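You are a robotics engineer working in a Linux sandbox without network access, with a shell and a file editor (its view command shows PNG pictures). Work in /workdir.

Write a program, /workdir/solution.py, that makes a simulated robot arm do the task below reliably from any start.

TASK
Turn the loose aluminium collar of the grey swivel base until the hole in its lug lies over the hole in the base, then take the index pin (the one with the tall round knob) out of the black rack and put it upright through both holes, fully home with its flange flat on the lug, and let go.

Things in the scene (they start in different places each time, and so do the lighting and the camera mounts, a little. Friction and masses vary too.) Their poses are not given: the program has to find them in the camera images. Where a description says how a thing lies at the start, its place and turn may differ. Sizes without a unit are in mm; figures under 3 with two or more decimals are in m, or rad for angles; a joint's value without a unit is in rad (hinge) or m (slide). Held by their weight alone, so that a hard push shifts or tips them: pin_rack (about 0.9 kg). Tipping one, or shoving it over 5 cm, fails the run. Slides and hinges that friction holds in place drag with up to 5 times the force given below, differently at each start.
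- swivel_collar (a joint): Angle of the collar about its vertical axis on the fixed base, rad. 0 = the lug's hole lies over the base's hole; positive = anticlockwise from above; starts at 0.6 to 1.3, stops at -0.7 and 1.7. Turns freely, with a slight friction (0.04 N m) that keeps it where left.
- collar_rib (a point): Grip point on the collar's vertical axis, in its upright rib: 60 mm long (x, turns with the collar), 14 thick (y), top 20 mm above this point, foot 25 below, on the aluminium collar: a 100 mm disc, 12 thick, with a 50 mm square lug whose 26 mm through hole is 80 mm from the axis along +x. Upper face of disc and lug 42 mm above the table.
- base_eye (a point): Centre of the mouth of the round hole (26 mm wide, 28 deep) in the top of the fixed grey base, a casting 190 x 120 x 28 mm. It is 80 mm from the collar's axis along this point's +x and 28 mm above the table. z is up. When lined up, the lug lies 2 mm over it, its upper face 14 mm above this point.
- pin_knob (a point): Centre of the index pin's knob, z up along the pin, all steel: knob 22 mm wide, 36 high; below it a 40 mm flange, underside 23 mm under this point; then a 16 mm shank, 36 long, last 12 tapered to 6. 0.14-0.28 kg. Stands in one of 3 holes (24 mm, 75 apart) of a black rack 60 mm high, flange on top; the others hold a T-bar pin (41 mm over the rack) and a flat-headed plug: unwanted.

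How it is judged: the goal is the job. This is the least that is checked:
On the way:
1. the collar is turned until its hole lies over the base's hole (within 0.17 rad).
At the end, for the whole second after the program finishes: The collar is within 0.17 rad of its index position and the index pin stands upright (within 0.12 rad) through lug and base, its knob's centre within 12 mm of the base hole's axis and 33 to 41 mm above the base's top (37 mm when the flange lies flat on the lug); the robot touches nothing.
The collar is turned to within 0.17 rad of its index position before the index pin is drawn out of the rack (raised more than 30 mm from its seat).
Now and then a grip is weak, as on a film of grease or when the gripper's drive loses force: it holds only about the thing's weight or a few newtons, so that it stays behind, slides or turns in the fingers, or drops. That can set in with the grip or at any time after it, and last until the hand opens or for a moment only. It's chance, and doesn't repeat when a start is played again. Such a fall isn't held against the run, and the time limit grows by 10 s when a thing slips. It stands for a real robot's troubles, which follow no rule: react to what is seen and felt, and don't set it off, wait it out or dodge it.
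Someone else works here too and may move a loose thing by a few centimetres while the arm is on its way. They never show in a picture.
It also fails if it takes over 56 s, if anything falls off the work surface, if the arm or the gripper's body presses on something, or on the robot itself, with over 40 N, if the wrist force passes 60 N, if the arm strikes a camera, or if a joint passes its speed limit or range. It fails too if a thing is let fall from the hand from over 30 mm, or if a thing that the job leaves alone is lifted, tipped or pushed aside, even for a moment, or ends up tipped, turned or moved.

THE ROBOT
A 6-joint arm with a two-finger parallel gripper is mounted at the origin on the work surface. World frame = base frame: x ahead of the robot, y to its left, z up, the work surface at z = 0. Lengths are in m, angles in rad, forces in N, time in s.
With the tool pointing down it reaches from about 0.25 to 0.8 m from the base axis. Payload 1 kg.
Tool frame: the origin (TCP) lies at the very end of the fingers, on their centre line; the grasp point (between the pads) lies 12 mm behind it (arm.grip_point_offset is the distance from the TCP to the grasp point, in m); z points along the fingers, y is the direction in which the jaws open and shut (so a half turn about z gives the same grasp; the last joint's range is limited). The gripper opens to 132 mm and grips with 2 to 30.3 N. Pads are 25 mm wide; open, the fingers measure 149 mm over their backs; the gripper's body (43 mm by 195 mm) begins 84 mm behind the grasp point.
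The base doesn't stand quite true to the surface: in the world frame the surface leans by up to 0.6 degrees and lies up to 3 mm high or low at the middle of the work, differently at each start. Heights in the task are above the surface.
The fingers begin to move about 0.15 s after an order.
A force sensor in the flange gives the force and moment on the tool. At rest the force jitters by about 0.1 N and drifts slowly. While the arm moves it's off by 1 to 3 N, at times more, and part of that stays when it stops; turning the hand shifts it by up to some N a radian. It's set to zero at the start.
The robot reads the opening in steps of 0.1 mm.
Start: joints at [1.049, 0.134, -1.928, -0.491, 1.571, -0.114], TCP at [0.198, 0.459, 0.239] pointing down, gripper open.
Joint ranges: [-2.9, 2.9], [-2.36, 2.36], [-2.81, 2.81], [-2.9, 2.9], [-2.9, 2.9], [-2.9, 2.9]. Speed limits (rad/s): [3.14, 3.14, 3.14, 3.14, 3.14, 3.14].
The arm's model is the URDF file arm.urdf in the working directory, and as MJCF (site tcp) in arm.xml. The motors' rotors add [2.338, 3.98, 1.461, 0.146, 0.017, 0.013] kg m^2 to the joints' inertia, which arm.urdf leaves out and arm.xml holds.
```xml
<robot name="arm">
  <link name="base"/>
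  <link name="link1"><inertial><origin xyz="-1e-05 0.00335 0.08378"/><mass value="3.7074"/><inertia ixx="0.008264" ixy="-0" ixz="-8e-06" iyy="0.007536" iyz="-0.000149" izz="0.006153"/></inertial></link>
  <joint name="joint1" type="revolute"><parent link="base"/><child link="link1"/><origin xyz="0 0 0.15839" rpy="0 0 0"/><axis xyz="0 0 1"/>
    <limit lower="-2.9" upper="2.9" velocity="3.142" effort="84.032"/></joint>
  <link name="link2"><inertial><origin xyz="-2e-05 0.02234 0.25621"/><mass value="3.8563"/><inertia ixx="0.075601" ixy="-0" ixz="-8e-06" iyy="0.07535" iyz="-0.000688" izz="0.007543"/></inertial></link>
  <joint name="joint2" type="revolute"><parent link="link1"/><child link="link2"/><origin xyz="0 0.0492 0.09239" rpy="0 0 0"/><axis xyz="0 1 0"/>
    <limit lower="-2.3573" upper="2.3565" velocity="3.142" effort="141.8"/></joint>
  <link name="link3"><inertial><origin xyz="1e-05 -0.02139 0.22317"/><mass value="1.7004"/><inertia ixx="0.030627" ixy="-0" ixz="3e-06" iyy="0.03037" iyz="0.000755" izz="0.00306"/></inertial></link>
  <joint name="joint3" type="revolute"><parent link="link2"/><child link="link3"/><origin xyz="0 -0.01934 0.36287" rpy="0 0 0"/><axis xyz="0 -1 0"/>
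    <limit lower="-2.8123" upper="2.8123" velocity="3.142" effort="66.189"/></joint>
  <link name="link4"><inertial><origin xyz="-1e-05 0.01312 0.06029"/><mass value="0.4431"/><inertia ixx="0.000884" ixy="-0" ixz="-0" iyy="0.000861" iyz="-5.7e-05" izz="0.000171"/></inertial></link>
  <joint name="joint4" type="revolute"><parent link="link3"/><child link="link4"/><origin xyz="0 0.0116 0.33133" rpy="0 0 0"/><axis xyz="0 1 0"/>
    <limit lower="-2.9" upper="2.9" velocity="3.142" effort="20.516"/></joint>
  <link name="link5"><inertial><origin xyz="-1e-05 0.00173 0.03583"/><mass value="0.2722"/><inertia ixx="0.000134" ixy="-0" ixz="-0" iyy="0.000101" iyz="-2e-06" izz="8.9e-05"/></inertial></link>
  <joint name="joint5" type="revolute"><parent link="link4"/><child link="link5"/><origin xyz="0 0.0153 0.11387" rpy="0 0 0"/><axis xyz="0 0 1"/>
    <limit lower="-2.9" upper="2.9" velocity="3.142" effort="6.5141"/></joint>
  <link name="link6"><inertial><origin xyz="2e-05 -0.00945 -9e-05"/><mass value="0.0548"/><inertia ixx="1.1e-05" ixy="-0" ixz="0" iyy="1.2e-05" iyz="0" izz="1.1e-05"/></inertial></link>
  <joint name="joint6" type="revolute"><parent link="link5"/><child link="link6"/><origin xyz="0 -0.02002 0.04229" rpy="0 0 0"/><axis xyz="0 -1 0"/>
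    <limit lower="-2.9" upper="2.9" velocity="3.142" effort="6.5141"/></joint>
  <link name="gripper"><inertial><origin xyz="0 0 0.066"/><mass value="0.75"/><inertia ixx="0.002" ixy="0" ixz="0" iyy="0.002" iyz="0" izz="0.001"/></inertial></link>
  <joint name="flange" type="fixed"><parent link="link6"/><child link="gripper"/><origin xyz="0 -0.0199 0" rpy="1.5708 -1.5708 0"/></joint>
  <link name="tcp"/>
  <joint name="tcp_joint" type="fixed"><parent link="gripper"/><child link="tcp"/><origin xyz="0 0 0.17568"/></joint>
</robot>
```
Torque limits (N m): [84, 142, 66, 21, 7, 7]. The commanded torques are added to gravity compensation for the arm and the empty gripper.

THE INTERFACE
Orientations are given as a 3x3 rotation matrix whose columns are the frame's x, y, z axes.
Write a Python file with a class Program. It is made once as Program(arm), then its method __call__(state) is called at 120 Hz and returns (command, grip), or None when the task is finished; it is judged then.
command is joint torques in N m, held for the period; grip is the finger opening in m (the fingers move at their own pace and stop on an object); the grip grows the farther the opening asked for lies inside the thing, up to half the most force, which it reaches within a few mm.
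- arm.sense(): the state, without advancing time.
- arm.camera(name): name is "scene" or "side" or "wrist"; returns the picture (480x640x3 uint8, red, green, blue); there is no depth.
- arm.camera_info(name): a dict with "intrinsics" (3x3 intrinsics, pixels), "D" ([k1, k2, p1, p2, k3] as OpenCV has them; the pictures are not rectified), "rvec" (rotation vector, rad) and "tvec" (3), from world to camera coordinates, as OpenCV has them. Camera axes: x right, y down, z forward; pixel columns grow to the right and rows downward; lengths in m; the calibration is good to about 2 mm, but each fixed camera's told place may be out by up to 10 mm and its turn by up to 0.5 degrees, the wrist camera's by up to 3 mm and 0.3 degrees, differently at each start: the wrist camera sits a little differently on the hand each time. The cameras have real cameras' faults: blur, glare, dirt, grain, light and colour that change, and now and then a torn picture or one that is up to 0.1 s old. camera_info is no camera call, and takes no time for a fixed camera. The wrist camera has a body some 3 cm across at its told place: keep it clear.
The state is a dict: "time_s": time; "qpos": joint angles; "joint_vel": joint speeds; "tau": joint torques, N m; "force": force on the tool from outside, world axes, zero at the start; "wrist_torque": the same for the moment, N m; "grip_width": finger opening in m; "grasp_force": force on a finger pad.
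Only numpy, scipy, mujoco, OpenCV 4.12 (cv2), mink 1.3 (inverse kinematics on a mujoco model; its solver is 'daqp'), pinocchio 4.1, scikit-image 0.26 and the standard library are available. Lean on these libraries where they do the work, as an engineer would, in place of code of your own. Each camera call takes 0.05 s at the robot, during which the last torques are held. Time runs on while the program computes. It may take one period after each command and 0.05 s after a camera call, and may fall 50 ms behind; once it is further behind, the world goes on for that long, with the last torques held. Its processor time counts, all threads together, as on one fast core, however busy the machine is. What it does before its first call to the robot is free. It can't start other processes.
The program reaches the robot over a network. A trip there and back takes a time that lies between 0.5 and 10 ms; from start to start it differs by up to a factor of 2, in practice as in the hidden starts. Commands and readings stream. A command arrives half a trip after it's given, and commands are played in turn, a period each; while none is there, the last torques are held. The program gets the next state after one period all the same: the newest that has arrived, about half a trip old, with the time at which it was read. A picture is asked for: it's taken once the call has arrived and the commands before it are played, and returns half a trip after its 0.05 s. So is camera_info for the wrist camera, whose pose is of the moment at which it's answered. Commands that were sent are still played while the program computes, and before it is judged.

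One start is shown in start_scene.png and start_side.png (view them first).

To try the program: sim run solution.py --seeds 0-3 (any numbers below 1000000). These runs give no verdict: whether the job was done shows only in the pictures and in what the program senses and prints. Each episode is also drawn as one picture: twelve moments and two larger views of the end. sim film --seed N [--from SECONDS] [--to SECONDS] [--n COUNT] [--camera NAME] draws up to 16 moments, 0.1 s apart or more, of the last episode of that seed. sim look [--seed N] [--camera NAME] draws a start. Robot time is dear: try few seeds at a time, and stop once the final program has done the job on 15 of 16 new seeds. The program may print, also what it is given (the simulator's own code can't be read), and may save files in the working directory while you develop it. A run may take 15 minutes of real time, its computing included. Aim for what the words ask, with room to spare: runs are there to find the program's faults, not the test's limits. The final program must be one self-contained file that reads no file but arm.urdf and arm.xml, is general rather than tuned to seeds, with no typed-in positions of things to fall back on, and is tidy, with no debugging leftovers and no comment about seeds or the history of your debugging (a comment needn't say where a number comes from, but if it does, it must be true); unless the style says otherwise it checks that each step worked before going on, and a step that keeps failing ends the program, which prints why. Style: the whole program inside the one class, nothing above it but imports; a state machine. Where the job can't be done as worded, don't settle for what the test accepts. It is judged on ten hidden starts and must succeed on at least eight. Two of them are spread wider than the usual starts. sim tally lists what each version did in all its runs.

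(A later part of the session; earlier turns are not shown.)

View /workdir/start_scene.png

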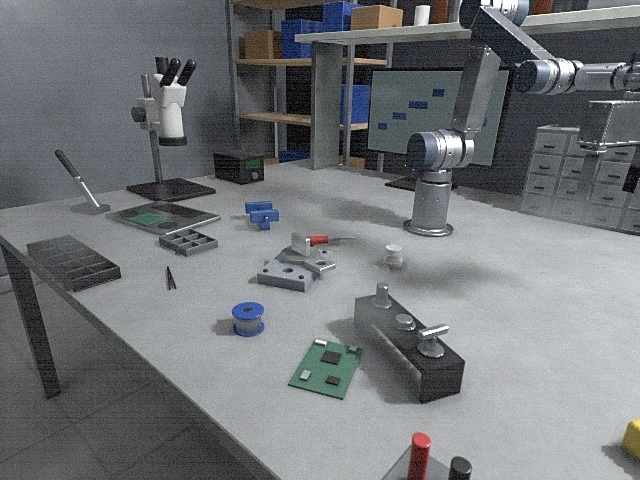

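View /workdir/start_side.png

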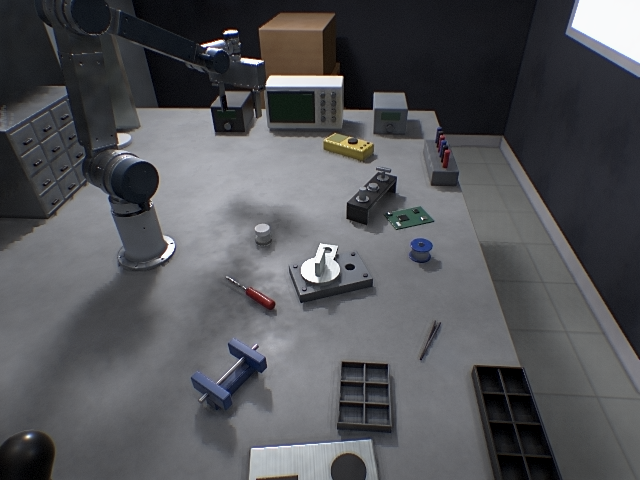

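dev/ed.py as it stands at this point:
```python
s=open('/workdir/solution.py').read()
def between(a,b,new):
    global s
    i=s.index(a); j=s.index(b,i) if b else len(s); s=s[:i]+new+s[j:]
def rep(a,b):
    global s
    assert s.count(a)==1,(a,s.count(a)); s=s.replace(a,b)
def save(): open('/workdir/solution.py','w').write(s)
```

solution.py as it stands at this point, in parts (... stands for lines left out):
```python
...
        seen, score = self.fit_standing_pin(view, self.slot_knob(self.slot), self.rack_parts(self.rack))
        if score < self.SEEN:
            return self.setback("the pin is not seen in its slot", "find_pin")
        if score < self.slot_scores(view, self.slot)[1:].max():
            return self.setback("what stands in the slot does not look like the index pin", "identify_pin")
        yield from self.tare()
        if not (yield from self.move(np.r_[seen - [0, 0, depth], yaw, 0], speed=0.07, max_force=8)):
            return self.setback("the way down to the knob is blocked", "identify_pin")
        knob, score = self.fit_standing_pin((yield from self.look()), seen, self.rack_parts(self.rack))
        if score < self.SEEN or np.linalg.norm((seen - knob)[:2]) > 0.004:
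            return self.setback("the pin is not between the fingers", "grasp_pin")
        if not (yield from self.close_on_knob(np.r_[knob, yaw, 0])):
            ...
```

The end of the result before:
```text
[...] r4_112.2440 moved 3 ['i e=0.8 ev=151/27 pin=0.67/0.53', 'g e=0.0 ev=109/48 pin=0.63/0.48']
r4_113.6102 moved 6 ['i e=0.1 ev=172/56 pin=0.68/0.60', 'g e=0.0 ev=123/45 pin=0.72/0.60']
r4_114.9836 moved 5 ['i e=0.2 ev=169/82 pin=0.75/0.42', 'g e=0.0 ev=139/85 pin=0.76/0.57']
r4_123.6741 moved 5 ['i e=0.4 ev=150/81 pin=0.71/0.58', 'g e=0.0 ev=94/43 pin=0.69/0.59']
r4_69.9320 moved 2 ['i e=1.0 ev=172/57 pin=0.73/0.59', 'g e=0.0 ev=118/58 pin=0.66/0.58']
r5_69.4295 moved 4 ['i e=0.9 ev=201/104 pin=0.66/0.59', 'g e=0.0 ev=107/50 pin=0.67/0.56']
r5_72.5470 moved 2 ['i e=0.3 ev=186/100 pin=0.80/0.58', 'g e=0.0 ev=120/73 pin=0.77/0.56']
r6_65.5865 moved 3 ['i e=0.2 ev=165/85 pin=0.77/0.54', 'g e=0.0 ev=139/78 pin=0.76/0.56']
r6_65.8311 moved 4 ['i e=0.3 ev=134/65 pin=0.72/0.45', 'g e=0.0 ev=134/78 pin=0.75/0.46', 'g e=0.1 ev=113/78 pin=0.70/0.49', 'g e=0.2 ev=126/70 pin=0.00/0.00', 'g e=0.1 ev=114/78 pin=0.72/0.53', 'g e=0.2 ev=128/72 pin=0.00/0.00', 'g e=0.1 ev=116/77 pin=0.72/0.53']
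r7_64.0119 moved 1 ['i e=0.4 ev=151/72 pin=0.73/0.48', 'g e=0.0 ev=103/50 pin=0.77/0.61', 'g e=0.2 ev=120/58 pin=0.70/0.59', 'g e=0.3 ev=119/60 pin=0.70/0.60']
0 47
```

```bash
cd /workdir; cat > dev/edit7.py <<'E'
from ed import *
rep('if score < self.slot_scores(view, self.slot)[1:].max():','if score < self.slot_scores(view, self.slot)[1:].max() - 0.05:')
rep('''        knob, score = self.fit_standing_pin((yield from self.look()), seen, self.rack_parts(self.rack))
        if score < self.SEEN or np''','''        knob, again = self.fit_standing_pin((yield from self.look()), seen, self.rack_parts(self.rack))
        if again < 0.6 * score or np''')
save()
E
python3 dev/edit7.py; cat solution.py | head -420; awk 'length>120' solution.py | wc -l
```

```bash
cd /workdir; tail -n +421 solution.py
```

```text
from itertools import permutations, product

import cv2
import mink
import mujoco
import numpy as np
from scipy import fft, ndimage
from scipy.optimize import least_squares
from scipy.spatial.transform import Rotation
from skimage.feature import peak_local_max


class Program:
    """Turns the swivel's collar to its index position and locks it with the index pin.

    A state machine: each state is a generator that yields once per control period and returns
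    the name of the next state. Things are located by fitting edge models to wrist camera
    pictures. A hand pose is (x, y, z, yaw, pitch) of the TCP; the jaw axis is always level.
    """

    DT = 1 / 120
    MAX_TRIES = 6
    FLIP = np.diag([1.0, -1, -1, 1])  # between an upright frame and the tool's, which points down

    # Joint servo
    BANDWIDTH = np.array([22, 22, 22, 24, 26, 28])
    COULOMB = np.array([4.1, 7.4, 3.3, 0.82, 0.30, 0.30])
    VISCOUS = np.array([3.1, 3.7, 1.8, 0.28, 0.24, 0.24])
    LAG = 0.012
    REACH = (0.26, 0.80)

    # Sizes, m. A pin's frame is at its knob's centre, the swivel's and the rack's at table level.
    EYE_RADIUS = 0.080
    LUG_TOP = 0.042
    RIB_GRIP = 0.067
    RIB_WIDTH = 0.014
    RACK_TOP = 0.060
    RACK_SLOTS = (-0.075, 0.0, 0.075)
    KNOB_WIDTH = 0.022
    FLANGE_DROP = 0.023
    CARRY_HEIGHT = 0.185  # of the knob: the pin's tip then clears the other pins by 25 mm
    LYING_HEIGHT = 0.015  # of the knob, when the pin lies on the rims of knob and flange
    LYING_PITCH = -1.81
    PIN_MASS = 0.2
    OPEN = 0.130

    # Part models, mm: ("box", x0, x1, y0, y1, z0, z1), ("round", x, y, z0, z1, r0, r1), "rod" for
    # a round without sharp rims, and ("ring", x, y, z, r) for an edge without a solid.
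    FLANGE = ("round", 0, 0, -23, -18, 20, 20)
    PARTS = {
        "base": [("box", -70, 120, -60, 60, 0, 28), ("ring", 80, 0, 28, 13),
                 ("ring", -56, -46, 31, 6), ("ring", -56, 46, 31, 6),
                 ("ring", 106, -46, 31, 6), ("ring", 106, 46, 31, 6)],
        "collar": [("round", 0, 0, 30, 42, 50, 50), ("box", 55, 105, -25, 25, 30, 42),
                   ("ring", 80, 0, 42, 13), ("box", -30, 30, -7, 7, 42, 87)],
        "empty_eye": [("ring", 80, 0, 42, 13)],
        "rack": [("box", -112.5, 112.5, -35, 35, 50, 60), ("box", -112.5, -104.5, -35, 35, 0, 50),
                 ("box", 104.5, 112.5, -35, 35, 0, 50)],
        "flanges": [("ring", -75, 0, 65, 20), ("ring", 0, 0, 65, 20), ("ring", 75, 0, 65, 20)],
        "rack_load": [("box", -100, 100, -25, 25, 60, 101)],
        "pin": [FLANGE, ("round", 0, 0, -18, 18, 11, 11),
                ("rod", 0, 0, -47, -23, 8, 8), ("rod", 0, 0, -59, -47, 3, 8), ("ring", 0, 0, -59, 3)],
        "plug": [FLANGE, ("round", 0, 0, -18, -9, 14, 14)],
        "t_bar": [FLANGE, ("round", 0, 0, -18, 6, 6, 6), ("box", -25, 25, -6, 6, 6, 18)],
        "palm": [("box", -22, 22, -98, 98, -170, -96), ("round", 0, 0, -245, -170, 45, 45)],
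        "camera": [("box", -18, 18, -18, 18, -35, 18)],
        "left": [("box", -14, 14, -1, 9, -95, 0)],
        "right": [("box", -14, 14, -9, 1, -95, 0)],
    }
    SEEN = 0.35  # least edge score (0 to 1) for a model to count as found
    LYING_SEEN = 0.36
    GLIMPSED = 0.2  # the same where touch or an earlier view already says that it is there

    def __init__(self, arm):
        self.arm = arm
        self.model = mujoco.MjModel.from_xml_path("arm.xml")
        self.model.opt.gravity[:] = 0
        self.data = mujoco.MjData(self.model)
        self.ik = mink.Configuration(self.model)
        self.ik_task = mink.FrameTask("tcp", "site", position_cost=1.0, orientation_cost=0.3)
        self.build_parts()

        self.now = arm.sense()
        info = arm.camera_info("wrist")
        hand = self.hand_frame()
        self.intrinsics, self.distortion = np.array(info["intrinsics"]), np.array(info["D"])
        self.mount = np.linalg.inv(
            self.frame(info["tvec"], Rotation.from_rotvec(info["rvec"]).as_matrix()) @ hand)

        self.q_level = np.array(self.now["qpos"])
        self.q_goal = self.q_level.copy()
        self.v_goal, self.a_goal, self.integral = np.zeros((3, 6))
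        self.pose = np.r_[hand[:3, 3], np.arctan2(hand[1, 0], hand[0, 0]), 0.0]
        self.rate = np.zeros(5)
        self.grip = self.OPEN
        self.resting = False
        self.force, self.force_zero = np.zeros((2, 3))

        self.overview = self.overview_pose = None  # the bench seen while the pin was in the rack
        self.swivel = None  # x, y, z, yaw of the base
        self.angle = None  # of the collar on the base
        self.indexed = False  # the collar has been seen at its index position
        self.rack = None  # x, y, z, yaw
        self.votes = np.zeros((3, 3))  # evidence by slot of the rack for pin, plug and T-bar
        self.slot = None  # the one that holds, or held, the index pin
        self.in_hand = None  # x, height and pitch of the pin relative to the TCP, while it is held
        self.searched = []  # places where a lost pin was looked for in vain
        self.fallen = None  # x, y, z, yaw, pitch of the pin while it lies about

        self.tries = {}
        self.trouble = ""
        self.enter("survey")

    # ------------------------------------------------------------------ state machine

    def __call__(self, state):
        self.now = state
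        self.force += 0.3 * (state["force"] - self.force)
        if self.in_hand is not None and state["grip_width"] < 0.5 * self.KNOB_WIDTH:
            self.in_hand, self.searched = None, []
            self.enter(self.setback("the pin slipped out of the fingers", "find_pin"))
        while self.state not in ("done", "failed"):
            try:
                next(self.step)
                return self.servo(), self.grip
            except StopIteration as end:
                self.enter(end.value)
        print("Done: the pin is home." if self.state == "done" else f"Giving up: {self.trouble}.")
        return None

    def enter(self, state):
        self.tries[state] = self.tries.get(state, 0) + 1
        self.state = "failed" if self.tries[state] > self.MAX_TRIES else state
        if self.state not in ("done", "failed"):
            self.step = getattr(self, "state_" + state)()

    def report(self, event):
        print(f"{self.now['time_s']:.1f} s, {self.state}: {event}")

    def setback(self, trouble, state):
        self.trouble = trouble
        self.report(trouble)
        return state

    def state_survey(self):
        """Find the swivel and the rack from high over the middle of the arm's reach."""
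        self.grip = self.OPEN
        for bearing in (0.0, -0.4, 0.4, -0.8, 0.8):
            yield from self.move([0.47 * np.cos(bearing), 0.47 * np.sin(bearing), 0.37, bearing, 0])
            view = yield from self.look()
            if bearing == 0:
                self.overview, self.overview_pose = view, self.pose.copy()
            if self.swivel is None:
                self.find_swivel(view)
            if self.rack is None:
                self.find_rack(view)
            if self.swivel is not None and self.rack is not None:
                return "identify_pin" if self.indexed else "measure_swivel"
        return self.setback(f"the {'swivel' if self.swivel is None else 'rack'} can't be found", "failed")

    def state_measure_swivel(self):
        """Two close views a quarter turn apart fix the swivel and the camera's true mount."""
        yaw = self.rib_yaw()
        across = yaw - np.copysign(np.pi / 2, yaw - self.bearing(self.swivel))
        views, angles, self.indexed = [], [], False
        for pose in (self.camera_over(self.swivel_centre(), 0.14, across), self.over_rib()):
            yield from self.move(pose)
            view = yield from self.look()
            if not self.find_swivel(view, near=self.swivel):
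                self.swivel = None
                return self.setback("the swivel is not where it was seen", "survey")
            views.append(view)
            angles.append(self.angle)
        x, _ = self.fit(views, lambda x, k: self.swivel_parts(x[:4], x[4 + k]), np.r_[self.swivel, angles],
                        [0.01, 0.01, 0.005, 0.1, 0.1, 0.1], calibrate=True)
        self.swivel, self.angle = x[:4], x[5]
        return "turn_collar"

    def state_turn_collar(self):
        self.grip = 0.08
        above = self.over_rib()
        yield from self.rise(above[2])
        yield from self.move(above)
        yield from self.tare()
        grasp = np.r_[above[:2], self.swivel[2] + self.RIB_GRIP - self.arm.grip_point_offset, above[3:]]
        if not (yield from self.move(grasp, speed=0.08, max_force=12)):
            return self.setback("the way down to the rib is blocked", "check_collar")
        if not (yield from self.close_jaws(self.RIB_WIDTH)):
            return self.setback("the rib is not flat between the fingers", "check_collar")
        yield from self.move(self.pose - [0, 0, 0, self.angle, 0], spin=0.7, comply=True)
        yield from self.wait(0.15, comply=True)
        return "check_collar"

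    def state_check_collar(self):
        yield from self.let_go()
        self.grip = self.OPEN
        for height in (0.13, 0.15, 0.17):
            yield from self.move(self.camera_over(self.swivel_centre(), height, self.pose[3]))
            if self.measure_collar((yield from self.look())):
                break
        else:
            return self.setback("the collar can't be made out", "measure_swivel")
        if abs(self.angle) > 0.035:
            return self.setback(f"the collar is {self.angle:.2f} rad off its index position", "turn_collar")
        self.indexed = True
        return "survey" if self.fallen is None else "measure_fallen_pin"

    def state_identify_pin(self):
        """View the rack from either side until one slot clearly holds the tall round knob."""
        self.grip = self.OPEN
        yield from self.rise(self.rack[2] + 0.13)
        spot = self.upright(self.rack) @ [0, 0.07 * (-1) ** self.tries["identify_pin"], 0, 1]
        yield from self.move(self.camera_over(spot, 0.16, self.jaw_yaw(self.rack[3], spot)))
        view = yield from self.look()
        if not self.find_rack(view, near=self.rack):
            self.rack = None
            return self.setback("the rack is not where it was seen", "survey")
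        self.slot, lead = self.elect_slot()
        if lead < 0.3:
            return self.setback("the index pin can't be told from the others", "identify_pin")
        return "grasp_pin"

    def state_grasp_pin(self):
        """Close in on the knob, looking again at each stop in case the rack has been moved."""
        self.grip = 0.1
        knob = self.slot_knob(self.slot)
        yaw = self.jaw_yaw(self.rack[3], knob)
        depth = self.arm.grip_point_offset - 0.001
        yield from self.rise(knob[2] + 0.04)
        yield from self.move(np.r_[knob + [0, 0, 0.04], yaw, 0])
        view = yield from self.look()
        if not self.find_rack(view, near=self.rack) or self.elect_slot()[0] != self.slot:
            return self.setback("the rack looks different from close by", "identify_pin")
        if np.linalg.norm((self.slot_knob(self.slot) - knob)[:2]) > 0.01:
            return self.setback("the rack has been moved", "grasp_pin")
        seen, score = self.fit_standing_pin(view, self.slot_knob(self.slot), self.rack_parts(self.rack))
        if score < self.SEEN:
            return self.setback("the pin is not seen in its slot", "find_pin")
        if score < self.slot_scores(view, self.slot)[1:].max() - 0.05:
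            return self.setback("what stands in the slot does not look like the index pin", "identify_pin")
        yield from self.tare()
        if not (yield from self.move(np.r_[seen - [0, 0, depth], yaw, 0], speed=0.07, max_force=8)):
            return self.setback("the way down to the knob is blocked", "identify_pin")
        knob, again = self.fit_standing_pin((yield from self.look()), seen, self.rack_parts(self.rack))
        if again < 0.6 * score or np.linalg.norm((seen - knob)[:2]) > 0.004:
            return self.setback("the pin is not between the fingers", "grasp_pin")
        if not (yield from self.close_on_knob(np.r_[knob, yaw, 0])):
            return self.setback("the fingers did not close on the knob", "identify_pin")
        return "draw_pin"

    def state_draw_pin(self):
        """Raise the pin within its hole and see that it follows the hand."""
        yield from self.move(self.pose + [0, 0, 0.018, 0, 0], speed=0.1, comply=True)
        if self.check_slip((yield from self.look())):
            return self.setback("the pin slides in the fingers", "put_back")
        return "carry_pin"

    def state_put_back(self):
        """Stand the pin in its slot again, for a fresh grip or to have the hand free."""
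        knob = self.slot_knob(self.slot)
        if np.linalg.norm(self.held_pin(self.hand_frame())[:2, 3] - knob[:2]) > 0.01:
            yield from self.carry_over(knob, self.rack[3])
        if not (yield from self.seat(knob)):
            return self.setback("the pin does not go back into the rack", "put_back")
        yield from self.let_go()
        return "grasp_pin" if abs(self.angle) < 0.05 else "turn_collar"

    def state_carry_pin(self):
        yield from self.carry_over(self.home(), self.swivel[3])
        return "insert_pin"

    def state_insert_pin(self):
        yield from self.move(self.pose_for_pin(self.home() + [0, 0, 0.075], self.pose[3]))
        view = yield from self.look()
        if self.check_slip(view):
            self.report("the pin has shifted in the fingers")
        if abs(self.pose[4]) < 0.3 and self.measure_collar(view) and abs(self.angle) > 0.09:
            if self.measure_collar((yield from self.look())) and abs(self.angle) > 0.09:
                return self.setback("the collar has been turned away", "put_back")
        if not (yield from self.seat(self.home())):
            return self.setback("the pin does not go into the holes", "insert_pin")
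        yield from self.let_go()
        return "inspect"

    def state_inspect(self):
        """See that the pin stands at home, from up to three sides."""
        yaw = self.jaw_yaw(self.swivel[3], self.swivel)
        for turn, back in ((0, 0), (0.7, 0.04), (-0.7, -0.03)):
            yield from self.move(np.r_[self.home() + [-back * np.cos(yaw), -back * np.sin(yaw), 0.065], yaw + turn, 0])
            if self.pin_is_home((yield from self.look())):
                return "done"
        return self.setback("the pin is not seen at home", "find_pin")

    def state_find_pin(self):
        """Look for a lost pin: at home, back in the rack, or where the overview has changed."""
        self.grip, self.fallen = 0.05, None
        yield from self.halt()
        yield from self.rise(self.swivel[2] + 0.14)
        if abs(self.pose[4]) > 0.01:
            yield from self.move(np.r_[self.pose[:4], 0])
        yield from self.open_jaws(self.OPEN)
        view = yield from self.look()
        if self.pin_is_home(view):
            return "inspect"
        if self.pin_is_in_rack(view):
            return "grasp_pin"
        yield from self.move(self.overview_pose)
        view = yield from self.look()
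        if self.pin_is_in_rack(view):
            return "grasp_pin"
        spots = [spot for spot in self.changes(view) if sum(np.linalg.norm(spot - s) < 0.05 for s in self.searched) < 2]
        if not spots:
            return self.setback("the pin can't be found", "inspect")
        self.fallen = max((self.find_fallen_pin([view], spot) for spot in spots[:3]), key=lambda f: f[1])[0]
        return "measure_fallen_pin"

    def state_measure_fallen_pin(self):
        """Fix the lying pin's pose from three close views, and choose how to take it."""
        self.grip = self.OPEN
        yield from self.rise(self.swivel[2] + 0.13)
        yaw, views = self.unwound(self.fallen[3], self.fallen), []
        if not self.can_take_aslant(self.fallen):
            yaw = self.jaw_yaw(yaw, self.fallen)
        for ahead, left in ((0, -0.05), (-0.03, 0), (0, 0.05)):
            spot = self.upright(np.r_[self.fallen[:2], self.swivel[2], yaw]) @ [ahead, left, 0, 1]
            yield from self.move(self.camera_over(spot, 0.13, yaw))
            views.append((yield from self.look()))
        self.fallen, score = self.find_fallen_pin(views, self.fallen[:2])
        if score < self.LYING_SEEN:
            self.searched.append(self.fallen[:2])
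            return self.setback("no pin lies where the bench has changed", "find_pin")
        if not self.can_take_aslant(self.fallen):
            return "shift_fallen_pin"
        if self.measure_collar(views[-1]) and abs(self.angle) > 0.06:
            return self.setback("the collar has been knocked round", "turn_collar")
        return "take_fallen_pin"

    def state_shift_fallen_pin(self):
        """Take the pin from above and lay it in a free place where the hand can come at it aslant."""
        place = self.free_place()
        grasps = [self.fallen_grasp(self.fallen, pitch, flip) for flip in (False, True) for pitch in (0, 0.35, -0.35)]
        grasps = [g for g in grasps if self.reachable(g) and self.clearance(g, 0.034) > 0]
        if place is None or not grasps:
            return self.setback("the fallen pin lies where the hand can't get at it", "failed")
        grasp = max(grasps, key=lambda g: min(self.clearance(g, 0.05), 0.005) - 0.01 * abs(g[4])
                    - 0.001 * abs(g[3] - self.pose[3]))
        if not (yield from self.pick_up(grasp)):
            return self.setback("the fingers did not close on the knob", "measure_fallen_pin")
        yaw = self.unwound(place[3] + np.pi * (self.in_hand[2] > 0), place)
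        laid = self.pose_for_pin(place[:3], yaw, np.copysign(place[4], self.in_hand[2]))
        yield from self.rise(self.swivel[2] + 0.15)
        yield from self.move(np.r_[laid[:2], self.pose[2], laid[3:]])
        yield from self.move(laid + [0, 0, 0.07, 0, 0])
        yield from self.touch_down(laid)
        yield from self.let_go()
        self.fallen = place
        return "measure_fallen_pin"

    def state_take_fallen_pin(self):
        """Grip the knob aslant, so that leaning the hand as far the other way stands the pin up."""
        if not (yield from self.pick_up(self.fallen_grasp(self.fallen, 0.48 * self.fallen[4]))):
            return self.setback("the fingers did not close on the knob", "measure_fallen_pin")
        yield from self.move(self.pose + [0, 0, 0.02, 0, 0], speed=0.1)
        self.check_slip((yield from self.look()))
        return "carry_pin"

    # ------------------------------------------------------------------ steps shared by the states

    def close_on_knob(self, pin):
        opening = self.grip
        if not (yield from self.close_jaws(self.KNOB_WIDTH)):
            yield from self.open_jaws(opening)
            return False
        held = np.linalg.inv(self.hand_frame() @ self.FLIP) @ self.upright(pin)
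        self.in_hand, self.fallen = np.array([held[0, 3], held[2, 3], np.arctan2(held[0, 2], held[2, 2])]), None
        return True

    def pick_up(self, grasp):
        self.grip = next((w for w in (0.06, 0.05, 0.042) if self.clearance(grasp, w) > 0.003), 0.034)
        yield from self.move(np.r_[grasp[:2], self.swivel[2] + 0.14, grasp[3:]])
        yield from self.move(grasp + [0, 0, 0.04, 0, 0])
        yield from self.tare()
        if not (yield from self.move(grasp, speed=0.04, max_force=6)):
            yield from self.move(self.pose + [0, 0, 0.002, 0, 0])
        return self.pose[2] < grasp[2] + 0.01 and (yield from self.close_on_knob(self.fallen))

    def carry_over(self, knob, heading):
        """Bring the pin, upright, over a point; slowly, so that it is not thrown far if it slips."""
        above = self.pose_for_pin(np.r_[knob[:2], self.rack[2] + self.CARRY_HEIGHT], self.seating_yaw(knob, heading))
        yield from self.rise(above[2])
        yield from self.move(above, speed=0.14)

    def touch_down(self, pose):
        """Go down until something is felt, at most a little past the pose. True if that is near the pose."""
        yield from self.tare()
        close = np.r_[pose[:2], min(pose[2] + 0.007, self.pose[2]), pose[3:]]
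        if (yield from self.move(close, speed=0.06, max_force=7, comply=True)):
            yield from self.move(self.pose - [0, 0, 0.014, 0, 0], speed=0.015, max_force=4.5, comply=True)
        return self.pose[2] < pose[2] + 0.007

    def seat(self, knob):
        """Lower the held pin into the hole under the point where its knob belongs."""
        seated = self.pose_for_pin(knob, self.pose[3])
        yield from self.move(np.r_[seated[:2], np.clip(self.pose[2], seated[2], seated[2] + 0.05), seated[3:]])
        if (yield from self.touch_down(seated)):
            return True
        view = yield from self.look()
        self.check_slip(view)
        return self.held_pin(view["hand"])[2, 3] < knob[2] + 0.007

    def let_go(self):
        self.in_hand = None
        yield from self.open_jaws(0.05)
        yield from self.rise(max(self.swivel[2] + 0.13, self.pose[2] + 0.04))

    # ------------------------------------------------------------------ geometry

    @staticmethod
    def frame(position, rotation=np.eye(3)):
        T = np.eye(4)
13
```

```text
        T[:3, :3], T[:3, 3] = rotation, np.ravel(position)
        return T

    def upright(self, pose):
        """Frame for x, y, z and, if given, a yaw and then a pitch."""
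        yaw, pitch = np.r_[pose[3:], 0, 0][:2]
        c, s, cp, sp = np.cos(yaw), np.sin(yaw), np.cos(pitch), np.sin(pitch)
        return self.frame(pose[:3], [[c * cp, -s, c * sp], [s * cp, c, s * sp], [-sp, 0, cp]])

    def tool_frame(self, pose):
        return self.upright(pose) @ self.FLIP

    def hand_frame(self):
        self.data.qpos[:] = self.now["qpos"]
        mujoco.mj_kinematics(self.model, self.data)
        return self.frame(self.data.site_xpos[0], self.data.site_xmat[0].reshape(3, 3))

    @staticmethod
    def bearing(point):
        return np.arctan2(point[1], point[0])

    def jaw_yaw(self, heading, point):
        """Of the two hand yaws along a heading, the nearer one that the last joint can reach."""
        options = heading + np.pi * np.arange(-3, 4)
        options = options[abs(options - self.bearing(point)) < 2.3]
        return options[np.argmin(abs(options - self.pose[3]))]

    def unwound(self, yaw, point):
        """The same yaw, within half a turn of the arm's bearing at the point."""
        return yaw - 2 * np.pi * np.round((yaw - self.bearing(point)) / (2 * np.pi))

    def rib_yaw(self):
        """The hand yaw along the rib, with the camera over the lug if the last joint allows it."""
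        yaw = self.unwound(self.swivel[3] + self.angle / 2, self.swivel)
        if abs(yaw - self.bearing(self.swivel)) + abs(self.angle) / 2 > 2.5:
            yaw = self.unwound(yaw + np.pi, self.swivel)
        return yaw + self.angle / 2

    def over_rib(self):
        return np.r_[self.swivel[:2], self.swivel[2] + 0.13, self.rib_yaw(), 0]

    def camera_over(self, point, height, yaw):
        ahead = 0.7 * self.mount[0, 3]
        tcp = point[:2] - ahead * np.array([np.cos(yaw), np.sin(yaw)])
        radius = np.linalg.norm(tcp)
        return np.r_[tcp * np.clip(radius, *self.REACH) / radius, point[2] + height, yaw, 0]

    def swivel_centre(self):
        return self.upright(self.swivel) @ [0.04, 0, 0, 1]

    def home(self):
        """Where the knob belongs: over the middle of the way through the lug's hole and the base's."""
        frame = self.upright(self.swivel + [0, 0, 0, self.angle / 2])
        return (frame @ [self.EYE_RADIUS, 0, self.LUG_TOP + self.FLANGE_DROP, 1])[:3]

    def slot_knob(self, slot):
        return (self.upright(self.rack) @ [self.RACK_SLOTS[slot], 0, self.RACK_TOP + self.FLANGE_DROP, 1])[:3]

    def held_pin(self, hand, in_hand=None):
        x, height, pitch = self.in_hand if in_hand is None else in_hand
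        return hand @ self.FLIP @ self.upright([x, 0, height, 0, pitch])

    def pose_for_pin(self, knob, yaw, pitch=0.0):
        """The hand pose that holds the pin at the given pitch, its knob at the given point."""
        turn = [yaw, pitch - self.in_hand[2]]
        return np.r_[knob - self.held_pin(self.tool_frame(np.r_[0, 0, 0, turn]))[:3, 3], turn]

    # ------------------------------------------------------------------ planning

    def reachable(self, pose):
        """Can the joints reach the pose, with the elbow bent and the forearm well above the bench?"""
        level = np.r_[pose[:2], 0.2, self.bearing(pose), 0]
        q = self.joint_path(level, pose, self.solve(level, np.r_[self.bearing(pose), self.q_level[1:5], 0], 6))[-1]
        self.data.qpos[:] = q
        mujoco.mj_kinematics(self.model, self.data)
        return (np.linalg.norm(self.data.site_xpos[0] - pose[:3]) < 0.001 and abs(q).max() < 2.7
                and q[2] < -0.4 and self.data.body("link4").xpos[2] > 0.14)

    def clearance(self, pose, opening, pin=None):
        """The gap from the hand, and a pin if given, to the swivel and the rack."""
        moving = self.hand_parts(self.tool_frame(pose), opening)
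        moving["camera"] = self.tool_frame(pose) @ self.mount
        if pin is not None:
            moving["pin"] = self.upright(pin)
        fixed = {**self.fixtures(), "rack_load": self.upright(self.rack)}
        self.place_parts({**moving, **fixed})
        ours, theirs = ([g for g in range(self.scene.ngeom) if self.scene.body(self.scene.geom_bodyid[g]).name in parts]
                        for parts in (moving, fixed))
        return min(mujoco.mj_geomDistance(self.scene, self.scene_data, a, b, 0.05, None) for a, b in product(ours, theirs))

    def seating_yaw(self, knob, heading):
        """The hand yaw for seating the held pin: along the heading or, if the hand must lean, where there is room."""
        if abs(self.in_hand[2]) < 0.3:
            return self.jaw_yaw(heading, knob)

        def cost(yaw):
            pose = self.pose_for_pin(knob, yaw)
            return abs(yaw - self.pose[3]) - 100 * min(self.clearance(pose, 0.05), 0.02) + 10 * (not self.reachable(pose))

        return min(self.bearing(knob) + np.arange(-2.4, 2.5, 0.3), key=cost)

    def fallen_grasp(self, pin, pitch, flip=False):
        """A hand pose on a lying pin's knob that keeps the finger tips off the flange and the ground."""
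        centre = self.upright(pin) @ [0, 0, 0.004, 1]
        pose = np.r_[centre[:3], self.unwound(pin[3] + np.pi * flip, pin), pitch]
        pose[:3] += self.tool_frame(pose)[:3, 2] * self.arm.grip_point_offset
        pose[2] = max(pose[2], pin[2] - self.LYING_HEIGHT + 0.003 + 0.0125 * abs(np.sin(pitch)))
        return pose

    def bare_margin(self, pin):
        """How far the bench was bare, in the overview, around a pin's place and the hand's way to it."""
        view = self.overview
        matrix = self.projection(view)
        if "bare" not in view:
            busy = np.pad(view["strength"][1:-1, 1:-1] > 1.8, 1, constant_values=True)
            busy = cv2.morphologyEx(busy.astype(np.uint8), cv2.MORPH_CLOSE, np.ones((15, 15)))
            busy[int(self.project(matrix, view["hand"][None, :3, 3])[0, 1]):] = 1
            view["bare"] = cv2.distanceTransform(1 - busy, cv2.DIST_L2, 3)
        line = pin[:3] + np.outer([-0.07, -0.035, 0, 0.03], [np.cos(pin[3]), np.sin(pin[3]), 0])
        u, v = np.clip(self.project(matrix, line), 0, [639, 479]).astype(int).T
        return view["bare"][v, u].min() * view["lens"][2] / self.intrinsics[1, 1]

    def can_take_aslant(self, pin):
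        grasp = self.fallen_grasp(pin, 0.48 * pin[4])
        on_table = pin[2] < self.swivel[2] + self.LYING_HEIGHT + 0.02
        return ((self.bare_margin(pin) > 0.02 or not on_table)
                and self.clearance(grasp, 0.05) > 0.008 and self.reachable(grasp))

    def free_place(self):
        """A pose for the pin on bare bench, close by, from which it can be taken aslant."""
        height = (self.swivel[2] + self.rack[2]) / 2 + self.LYING_HEIGHT
        places = [np.array([r * np.cos(b), r * np.sin(b), height, b + turn, self.LYING_PITCH])
                  for r in np.arange(0.36, 0.66, 0.025) for b in np.arange(-0.7, 0.7, 0.05) for turn in (-1.75, 1.75)]
        places.sort(key=lambda p: 0.05 * np.linalg.norm((p - self.fallen)[:2])
                    - 0.003 * np.cos(p[3] - self.fallen[3]) - min(self.bare_margin(p), 0.06))
        for place in places[:150]:
            if (self.clearance(self.fallen_grasp(place, 0.48 * place[4]), 0.06, place) > 0.025
                    and self.clearance(self.fallen_grasp(place, 0), 0.06) > 0.015 and self.can_take_aslant(place)):
                return place
        return None

    # ------------------------------------------------------------------ motion

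    def servo(self):
        """Computed torque with friction compensation. At rest the joints' friction holds the arm."""
        m, d = self.model, self.data
        d.qpos[:], d.qvel[:] = self.now["qpos"], self.v_goal
        mujoco.mj_forward(m, d)
        jacobian = np.zeros((3, 6))
        mujoco.mj_jacSite(m, d, jacobian, None, 0)
        torque = jacobian[2] * 9.81 * self.PIN_MASS * (self.in_hand is not None)
        if self.resting:
            self.integral[:] = 0
            return torque
        w = self.BANDWIDTH
        error = self.q_goal - self.LAG * self.v_goal - self.now["qpos"]
        limit = 0.5 * self.COULOMB
        inertial, stiff = np.zeros((2, 6))
        mujoco.mj_mulM(m, d, stiff, w * w * error)
        mujoco.mj_mulM(m, d, inertial, self.a_goal + 1.6 * w * (self.v_goal - self.now["joint_vel"]))
        self.integral = np.clip(self.integral + 4 * self.DT * stiff, -limit, limit)
        friction = 0.85 * self.COULOMB * np.tanh((self.v_goal + 10 * error) / 0.015) + self.VISCOUS * self.v_goal
        return torque + stiff + inertial + self.integral + friction + d.qfrc_bias

    def solve(self, pose, q, rounds):
        self.ik.update(q)
        self.ik_task.set_target(mink.SE3.from_matrix(self.tool_frame(pose)))
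        for _ in range(rounds):
            self.ik.integrate_inplace(mink.solve_ik(self.ik, [self.ik_task], 1.0, "daqp", damping=1e-6), 1.0)
        return self.ik.q

    def joint_path(self, start, goal, q):
        path = [q]
        for pose in np.linspace(start, goal, 9)[1:]:
            path.append(self.solve(pose, path[-1], 3))
        return np.array(path)

    def track(self, pose):
        q = self.solve(pose, self.q_goal, 1)
        v = np.clip((q - self.q_goal) / self.DT, -2.6, 2.6)
        self.a_goal = np.clip((v - self.v_goal) / self.DT, -12, 12)
        self.rate, self.pose = pose - self.pose, pose
        self.q_goal, self.v_goal, self.resting = self.q_goal + v * self.DT, v, False

    def give_way(self):
        """One period's yield to the force on the fingers."""
        push = self.force - self.force_zero
        size = np.linalg.norm(push) + 1e-9
        return np.r_[push / size * np.clip(5e-4 * (size - 4), 0, 0.015) * self.DT, 0, 0]

    def move(self, goal, speed=0.3, spin=1.1, max_force=None, comply=False):
        """Straight minimum-jerk move at the given mean speeds; False if a push from below stops it."""
        start, goal = self.pose.copy(), np.array(goal, float)
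        distance = np.linalg.norm((goal - start)[:3])
        sweep = 8 * abs(np.diff(self.joint_path(start, goal, self.q_goal), axis=0)).max()
        duration = max(distance / speed, sweep / spin, np.sqrt(3 * distance), np.sqrt(0.8 * sweep), 0.1)
        shift = np.zeros(5)
        for u in np.linspace(0, 1, int(duration / self.DT) + 2)[1:]:
            if comply:
                shift += self.give_way()
            self.track(start + shift + (goal - start) * u ** 3 * (10 - 15 * u + 6 * u * u))
            yield
            if max_force and self.force[2] - self.force_zero[2] > max_force:
                self.pose[2] = self.hand_frame()[2, 3]
                self.q_goal, self.v_goal = self.solve(self.pose, self.q_goal, 2), np.zeros(6)
                yield from self.wait(0.05)
                return False
        return True

    def halt(self):
        """Brake an interrupted move."""
        rate = self.rate
        periods = max(np.linalg.norm(rate[:3]) / 2, abs(rate[3:]).max() / 10) / self.DT ** 2
        for share in np.linspace(1, 0, int(periods) + 2):
            self.track(self.pose + share * rate)
            yield

    def rise(self, height):
        if self.pose[2] < height - 0.002:
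            yield from self.move(np.r_[self.pose[:2], height, self.pose[3:]])

    def wait(self, seconds, comply=False):
        for _ in range(round(seconds / self.DT)):
            self.track(self.pose + self.give_way() * comply)
            yield

    def tare(self):
        yield from self.wait(0.1)
        self.force_zero = self.force.copy()

    def open_jaws(self, opening):
        self.grip = opening
        for _ in range(20):
            if self.now["grip_width"] > opening - 0.005:
                break
            yield from self.wait(0.05)

    def close_jaws(self, width):
        """Close on a thing, slowly over the last millimetres. True if it has the expected width."""
        self.grip = width + 0.008
        yield from self.wait(0.4)
        yield from self.tare()
        for self.grip in np.linspace(self.grip, width - 0.002, 48):
            yield from self.wait(self.DT, comply=True)
        self.grip = 0.0
        yield from self.wait(0.3, comply=True)
        return abs(self.now["grip_width"] - width) < 0.004

    # ------------------------------------------------------------------ edge models

    def build_parts(self):
        """Sample the parts' sharp edges, and put their solids in a scene for testing what is hidden."""
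        self.sharp_edges, bodies = {}, ""
        for name, shapes in self.PARTS.items():
            edges, geoms = [], ""
            for kind, *size in shapes:
                size = np.array(size) / 1000
                if kind == "box":
                    low, high = size[0::2], size[1::2]
                    corners = [np.where(pick, high, low) for pick in np.ndindex(2, 2, 2)]
                    edges += [self.line(a, b) for a in corners for b in corners
                              if np.sum(a != b) == 1 and np.sum(b - a) > 0]
                    geoms += '<geom type="box" pos="%f %f %f" size="%f %f %f"/>' % (*(low + high) / 2, *(high - low) / 2)
                elif kind in ("round", "rod"):
                    x, y, z0, z1, r0, r1 = size
                    if kind == "round":
                        edges += [self.circle(x, y, z0, r0), self.circle(x, y, z1, r1)]
                    geoms += f'<geom type="cylinder" fromto="{x} {y} {z0} {x} {y} {z1}" size="{min(r0, r1)}"/>'
                else:
                    edges.append(self.circle(*size))
            self.sharp_edges[name] = np.vstack(edges)
            bodies += f'<body name="{name}" mocap="true">{geoms}</body>'
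        self.scene = mujoco.MjModel.from_xml_string(f"<mujoco><worldbody>{bodies}</worldbody></mujoco>")
        self.scene_data = mujoco.MjData(self.scene)

    @staticmethod
    def line(a, b, spacing=0.005):
        """Rows of (point, tangent) along a line."""
        length = np.linalg.norm(b - a)
        count = max(1, round(length / spacing))
        return np.c_[a + np.outer((np.arange(count) + 0.5) / count, b - a), np.tile((b - a) / length, (count, 1))]

    @staticmethod
    def circle(x, y, z, radius):
        turn = np.linspace(0, 2 * np.pi, int(np.clip(2500 * radius, 8, 64)), endpoint=False)
        c, s = np.cos(turn), np.sin(turn)
        return np.c_[x + radius * c, y + radius * s, z + 0 * c, -s, c, 0 * c]

    def place_parts(self, parts):
        scene, data = self.scene, self.scene_data
        data.mocap_pos[:] = [0, 0, -10]
        for name, T in parts.items():
            index = scene.body(name).mocapid[0]
            data.mocap_pos[index] = T[:3, 3]
            mujoco.mju_mat2Quat(data.mocap_quat[index], T[:3, :3].flatten())
        mujoco.mj_kinematics(scene, data)

    def visible_edges(self, parts, lens, blockers):
        """For each placed part, the edge samples (in its own frame) that can be seen from the lens."""
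        self.place_parts({**blockers, **parts})
< truncated lines 301-383 >
...   pixels = self.project(matrix @ parts[name], edges[:, :3])
            along = self.project(matrix @ parts[name], edges[:, :3] + 1e-3 * edges[:, 3:]) - pixels
            length = np.linalg.norm(along, axis=1)
            keep = (length > 0.25 * length.max(initial=0)) & np.all((pixels > 4) & (pixels < [635, 475]), axis=1)
            result[name] = edges[keep, :3], pixels[keep], along[keep, ::-1] * [1, -1] / length[keep, None]
        return result

    @staticmethod
    def across_edges(view, pixels, normals, offsets):
        """How well the picture's edges agree in direction, and how strong they are, along each normal."""
        grid = (pixels[:, None] + normals[:, None] * offsets[:, None]).astype(np.float32)
        field = cv2.remap(view["field"], grid, None, cv2.INTER_LINEAR)
        nx, ny = normals[:, :1], normals[:, 1:]
        agreement = field[..., 0] * (nx * nx - ny * ny) + field[..., 1] * 2 * nx * ny
        return agreement, cv2.remap(view["strength"], grid, None, cv2.INTER_CUBIC)

    def agreements(self, view, parts, others=None):
        """For each sample of the parts' visible outline, 1 if it lies on a like edge, down to -1 if across one."""
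        _, pixels, normals = map(np.vstack, zip(*self.outline(view, parts, others).values()))
        if len(pixels) < 20:
            return np.zeros(1)
        return self.across_edges(view, pixels, normals, np.zeros(1))[0].ravel() ** 3

    def score(self, view, parts, others=None):
        return float(self.agreements(view, parts, others).mean())

    def fit(self, views, place, start, spread, others=None, calibrate=False, reaches=(6, 4, 2.5)):
        """Fit the parts, placed by place(x, view number), to the pictures' edges. Returns x and its score.

        With calibrate, the camera's sideways offset on the hand is fitted too, and kept.
        """
        count = len(start)
        prior = np.r_[start, [0, 0] * calibrate]
        spread = np.r_[spread, [0.003, 0.003] * calibrate]
        x = prior.copy()
        for reach in reaches:
            offsets = np.arange(-reach, reach + 0.1, 0.25)
            matches = []
            for k, view in enumerate(views):
                for name, (points, pixels, normals) in self.outline(view, place(x[:count], k), others, np.r_[x[count:], 0, 0][:2]).items():
                    if len(points):
                        agreement, strength = self.across_edges(view, pixels, normals, offsets)
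                        response = np.maximum(agreement, 0) ** 2 * strength
                        peak = (response > np.roll(response, 1, 1)) & (response >= np.roll(response, -1, 1))
                        peak[:, [0, -1]] = False
                        best = np.argmax(response * peak * np.exp(-(offsets / reach) ** 2), axis=1)
                        weight = (np.maximum(agreement, 0) * peak)[np.arange(len(best)), best]
                        matches.append((k, name, points, pixels + normals * offsets[best, None], normals * weight[:, None]))

            def residuals(step):
                y = x + step * spread
                matrices = [self.projection(view, np.r_[y[count:], 0, 0][:2]) for view in views]
                placed = [place(y[:count], k) for k in range(len(views))]
                misses = [np.sum((self.project(matrices[k] @ placed[k][name], points) - targets) * normals, axis=1)
                          for k, name, points, targets, normals in matches]
                return np.concatenate(misses + [np.repeat((y - prior) / spread / 3, 18)])

            x = x + spread * least_squares(residuals, np.zeros(len(x)), loss="cauchy", f_scale=reach / 4, max_nfev=5).x
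        if calibrate:
            self.mount = self.frame([*x[count:], 0]) @ self.mount
        x = x[:count]
        return x, np.mean([self.score(view, place(x, k), others) for k, view in enumerate(views)])

    def sweep(self, view, templates, height, centre, cells, cell):
        """Correlate edge templates, rows of (x + iy, direction), with the picture laid out on a level plane.

        Returns the scores by template, row and column, and the map from (column, row, 1) to (x, y).
        """
        to_world = np.c_[cell * np.eye(2), centre - cell * cells / 2]
        warp = self.projection(view) @ np.vstack([to_world, [0, 0, height], [0, 0, 1]])
        smooth = cv2.GaussianBlur(view["image"], (0, 0), 0.4 * cell * self.intrinsics[0, 0] / (view["lens"][2] - height))
        plan = cv2.warpPerspective(smooth, warp, (cells, cells), flags=cv2.INTER_LINEAR | cv2.WARP_INVERSE_MAP,
                                   borderMode=cv2.BORDER_REPLICATE)
        field = cv2.GaussianBlur(self.edge_field(plan, 0.6, 6)[0], (0, 0), 0.6)
        spectrum = fft.fft2(field[..., 0] + 1j * field[..., 1])
        scores = np.empty((len(templates), cells, cells), np.float32)
        for k, edges in enumerate(templates):
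            template = np.zeros((cells, cells), np.complex64)
            at = np.round(edges[:, 0] / cell)
            np.add.at(template, (at.imag.astype(int), at.real.astype(int)), -edges[:, 1] ** 2 / len(at))
            scores[k] = fft.ifft2(spectrum * fft.fft2(template).conj()).real
        return scores, to_world

    def template(self, parts, lens, height, band=np.inf):
        """The parts' edges within a band around a level plane, cast onto that plane from the lens."""
        edges = np.vstack([np.c_[e[:, :3] @ parts[n][:3, :3].T + parts[n][:3, 3], e[:, 3:] @ parts[n][:3, :3].T]
                           for n, e in self.visible_edges(parts, lens, {}).items()])
        edges = edges[(abs(edges[:, 2] - height) < band) & (abs(edges[:, 5]) < 0.7)]
        start, end = ((lens + (p - lens) * (height - lens[2]) / (p[:, 2:] - lens[2])) @ [1, 1j, 0]
                      for p in (edges[:, :3], edges[:, :3] + 1e-3 * edges[:, 3:]))
        return np.c_[start, (end - start) / abs(end - start)]

    def sweep_flat(self, view, parts, height, near, yaws):
        """Sweep the parts' level edges at one height over the whole picture, or near a point."""
        edges = self.template(parts, np.array([0, 0, 3.0]), height, 0.004)
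        area = (view["hand"][:2, 3], 320, 0.0033) if near is None else (near[:2], 160, 0.003)
        return self.sweep(view, [edges * np.exp(1j * yaw) for yaw in yaws], height, *area)

    @staticmethod
    def peaks(scores, count):
        """The best (yaw index, row, column) at separate places."""
        best = scores.max(axis=0)
        for _ in range(count):
            row, column = np.unravel_index(best.argmax(), best.shape)
            yield scores[:, row, column].argmax(), row, column
            cv2.circle(best, (int(column), int(row)), 5, -1, -1)

    def find_swivel(self, view, near=None):
        yaws = np.linspace(-np.pi, np.pi, 96, endpoint=False)
        collar, to_world = self.sweep_flat(view, {"collar": np.eye(4)}, self.LUG_TOP, near, yaws)
        fits = []
        for k, row, column in self.peaks(collar, 3):
            place = np.r_[to_world @ [column, row, 1], 0]
            angle = max(np.arange(-0.7, 1.7, 0.04), key=lambda a: self.score(
                view, {"base": self.upright(np.r_[place, yaws[k] - a])}, {"collar": self.upright(np.r_[place, yaws[k]])}))
            fits.append(self.fit([view], lambda x, _: self.swivel_parts(x[:4], x[4]), np.r_[place, yaws[k] - angle, angle],
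                                 [0.01, 0.01, 0.003, 0.1, 0.1]))
        x, score = max(fits, key=lambda f: f[1])
        if score > self.SEEN:
            self.swivel, self.angle = x[:4], x[4]
        return score > self.SEEN

    def measure_collar(self, view):
        held = {} if self.in_hand is None else {"pin": self.held_pin(view["hand"])}
        if not self.in_sight(view, self.home()):
            return False
        angle = max(np.arange(-0.7, 1.7, 0.025), key=lambda a: self.score(
            view, {"collar": self.upright(self.swivel + [0, 0, 0, a])}, held))
        x, score = self.fit([view], lambda x, _: self.swivel_parts(x[:4], x[4]), np.r_[self.swivel, angle],
                            [0.002, 0.002, 0.002, 0.002, 0.1], held)
        if score > self.SEEN:
            self.angle = x[4]
        return score > self.SEEN

    def find_rack(self, view, near=None):
        """Locate the rack, and add this view's evidence on which slot holds the index pin."""
        yaws = np.linspace(-np.pi / 2, np.pi / 2, 52, endpoint=False) + (0 if near is None else near[3])
        scores, to_world = self.sweep_flat(view, self.rack_parts(np.zeros(4)), self.RACK_TOP + 0.002, near, yaws)
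        z = 0 if near is None else near[2]
        spread = [0.01, 0.01, 0.003 if view["lens"][2] < 0.4 else 0.0003, 0.1]
        fits = [self.fit([view], lambda x, _: self.rack_parts(x), np.r_[to_world @ [column, row, 1], z, yaws[k]], spread)
                for k, row, column in self.peaks(scores, 3)]
        # The slots repeat, so a fit one slot out can have a good mean: rank by the sum instead.
        x, score = max(fits, key=lambda f: np.sum(self.agreements(view, self.rack_parts(f[0])) - 0.25))
        if score < self.SEEN:
            return False
        self.rack = x
        if near is None:
            self.votes[:] = 0
        for slot in range(3):
            self.votes[slot] += self.slot_scores(view, slot)
        return True

    def in_sight(self, view, point):
        u, v = self.project(self.projection(view), point[None])[0]
        return 25 < u < 615 and 25 < v < 335

    def slot_scores(self, view, slot):
        """How well the index pin, the plug and the T-bar each match what stands in a slot."""
        knob = self.slot_knob(slot)
        if not self.in_sight(view, knob):
            return np.zeros(3)
        turn = max(np.arange(0, np.pi, 0.15), key=lambda a: self.score(view, {"t_bar": self.upright(np.r_[knob, a])}))
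        return np.array([self.fit([view], lambda x, _: {kind: self.upright(x)}, np.r_[knob, turn],
                                  [0.003, 0.003, 0.0005, 0.1], self.rack_parts(self.rack), reaches=(4, 2.5))[1]
                         for kind in ("pin", "plug", "t_bar")])

    def elect_slot(self):
        """The slot that holds the index pin in the best-supported order of the three, and its lead."""
        support = np.array([max(self.votes[order, (0, 1, 2)].sum() for order in permutations(range(3)) if order[0] == slot)
                            for slot in range(3)])
        return support.argmax(), np.diff(np.sort(support))[-1]

    def fit_standing_pin(self, view, knob, others):
        return self.fit([view], lambda x, _: {"pin": self.upright(x)}, knob, [0.005, 0.005, 0.0005], others)

    def pin_is_home(self, view):
        """Does the picture match the pin at home better than it matches the open hole?"""
        if not self.in_sight(view, self.home()):
            return False
        knob, score = self.fit_standing_pin(view, self.home(), self.swivel_parts(self.swivel, self.angle))
        _, empty = self.fit([view], lambda x, _: {"empty_eye": self.upright(x)}, self.swivel + [0, 0, 0, self.angle],
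                            [0.001, 0.001, 0.001, 0.01], reaches=(2.5,))
        return score > max(self.GLIMPSED, empty - 0.2) and np.linalg.norm(knob - self.home()) < 0.008

    def pin_is_in_rack(self, view):
        if not self.in_sight(view, self.slot_knob(self.slot)):
            return False
        self.find_rack(view, near=self.rack)
        return self.slot_scores(view, self.slot)[0] > 0.45

    def check_slip(self, view):
        """Update how the pin lies in the hand. True if it has slid or swung, or the grip has gone slack."""
        def place(x, _=0):
            return {"pin": self.held_pin(view["hand"], x)}
        pitch = self.in_hand[2]
        # Seen from above, an upright pin's height and its place along the pads look alike; the latter stays.
        spread = [0.0003 + 0.003 * abs(np.sin(pitch)), 0.003, 0.01 + 0.1 * abs(np.sin(pitch))]
        kept, kept_score = self.fit([view], place, self.in_hand, spread, reaches=(4, 2.5))
        hanging = np.arctan2(view["hand"][2, 0], -view["hand"][2, 2])
        shifts = [np.array([self.in_hand[0] - slide * np.sin(p), self.in_hand[1] - slide * np.cos(p), p])
                  for slide in np.arange(-0.006, 0.03, 0.002)
                  for p in np.linspace(pitch, hanging, 1 + int(abs(hanging - pitch) / 0.12))]
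        moved, score = self.fit([view], place, max(shifts, key=lambda x: self.score(view, place(x))), spread, reaches=(4, 2.5))
        before = self.in_hand
        if score > max(kept_score + 0.1, self.SEEN):
            self.in_hand = moved
        elif kept_score > self.SEEN:
            self.in_hand = kept
        change = abs(self.in_hand - before)
        return change[:2].max() > 0.004 or change[2] > 0.15 or self.now["grasp_force"] < 8

    def changes(self, view):
        """Places on the bench that look different from the overview, the most changed first."""
        ratio = cv2.GaussianBlur(np.log(view["image"] / self.overview["image"]).mean(axis=2), (0, 0), 1.5)
        lighting = ndimage.median_filter(ratio[::8, ::8], 11)
        change = cv2.GaussianBlur(abs(ratio - cv2.resize(lighting, ratio.shape[::-1])), (0, 0), 6)
        change[360:] = 0
        to_bench = np.linalg.inv(self.projection(view) @ [[1, 0, 0], [0, 1, 0], [0, 0, 0.025], [0, 0, 1]])
        pixels = peak_local_max(change, min_distance=15, num_peaks=6)[None, :, ::-1].astype(float)
        spots = cv2.perspectiveTransform(pixels, to_bench)[0]
        return [spot for spot in spots if 0.25 < np.linalg.norm(spot) < 0.82]

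    def find_fallen_pin(self, views, around):
        """The best match for a pin lying near a point, on the bench or on a fixture, and its score."""
        yaws = np.linspace(-np.pi, np.pi, 48, endpoint=False)
        ways = [(0, self.LYING_PITCH), (0.013, -1.13)]
        if np.linalg.norm(around - self.swivel[:2]) < 0.16 or np.linalg.norm(around - self.rack[:2]) < 0.14:
            ways += [(0.015, -1.57), (0.028, self.LYING_PITCH), (0.042, self.LYING_PITCH), (0.06, self.LYING_PITCH)]
        found = []
        for lift, pitch in ways:
            z, total = self.swivel[2] + self.LYING_HEIGHT + lift, 0
            for view in views:
                lens = view["lens"] - np.r_[around, 0]
                templates = [self.template({"pin": self.upright([0, 0, z, yaw, pitch])}, lens, z) for yaw in yaws]
                scores, to_world = self.sweep(view, templates, z, around, 128, 0.0018)
                total = total + scores / len(views)
            total[:, np.hypot(*(np.indices((128, 128)) - 64)) > 36] = -1
            k, row, column = next(self.peaks(total, 1))
            found.append((np.r_[to_world @ [column, row, 1], z, yaws[k], pitch], total[k, row, column]))
        pin, score = max(found, key=lambda f: f[1])
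        pin, _ = self.fit(views, lambda x, _: {"pin": self.upright(x)}, pin, [0.002, 0.002, 0.002, 0.05, 0.05],
                          self.fixtures(), reaches=(2.5, 2.5))
        return pin, score
```

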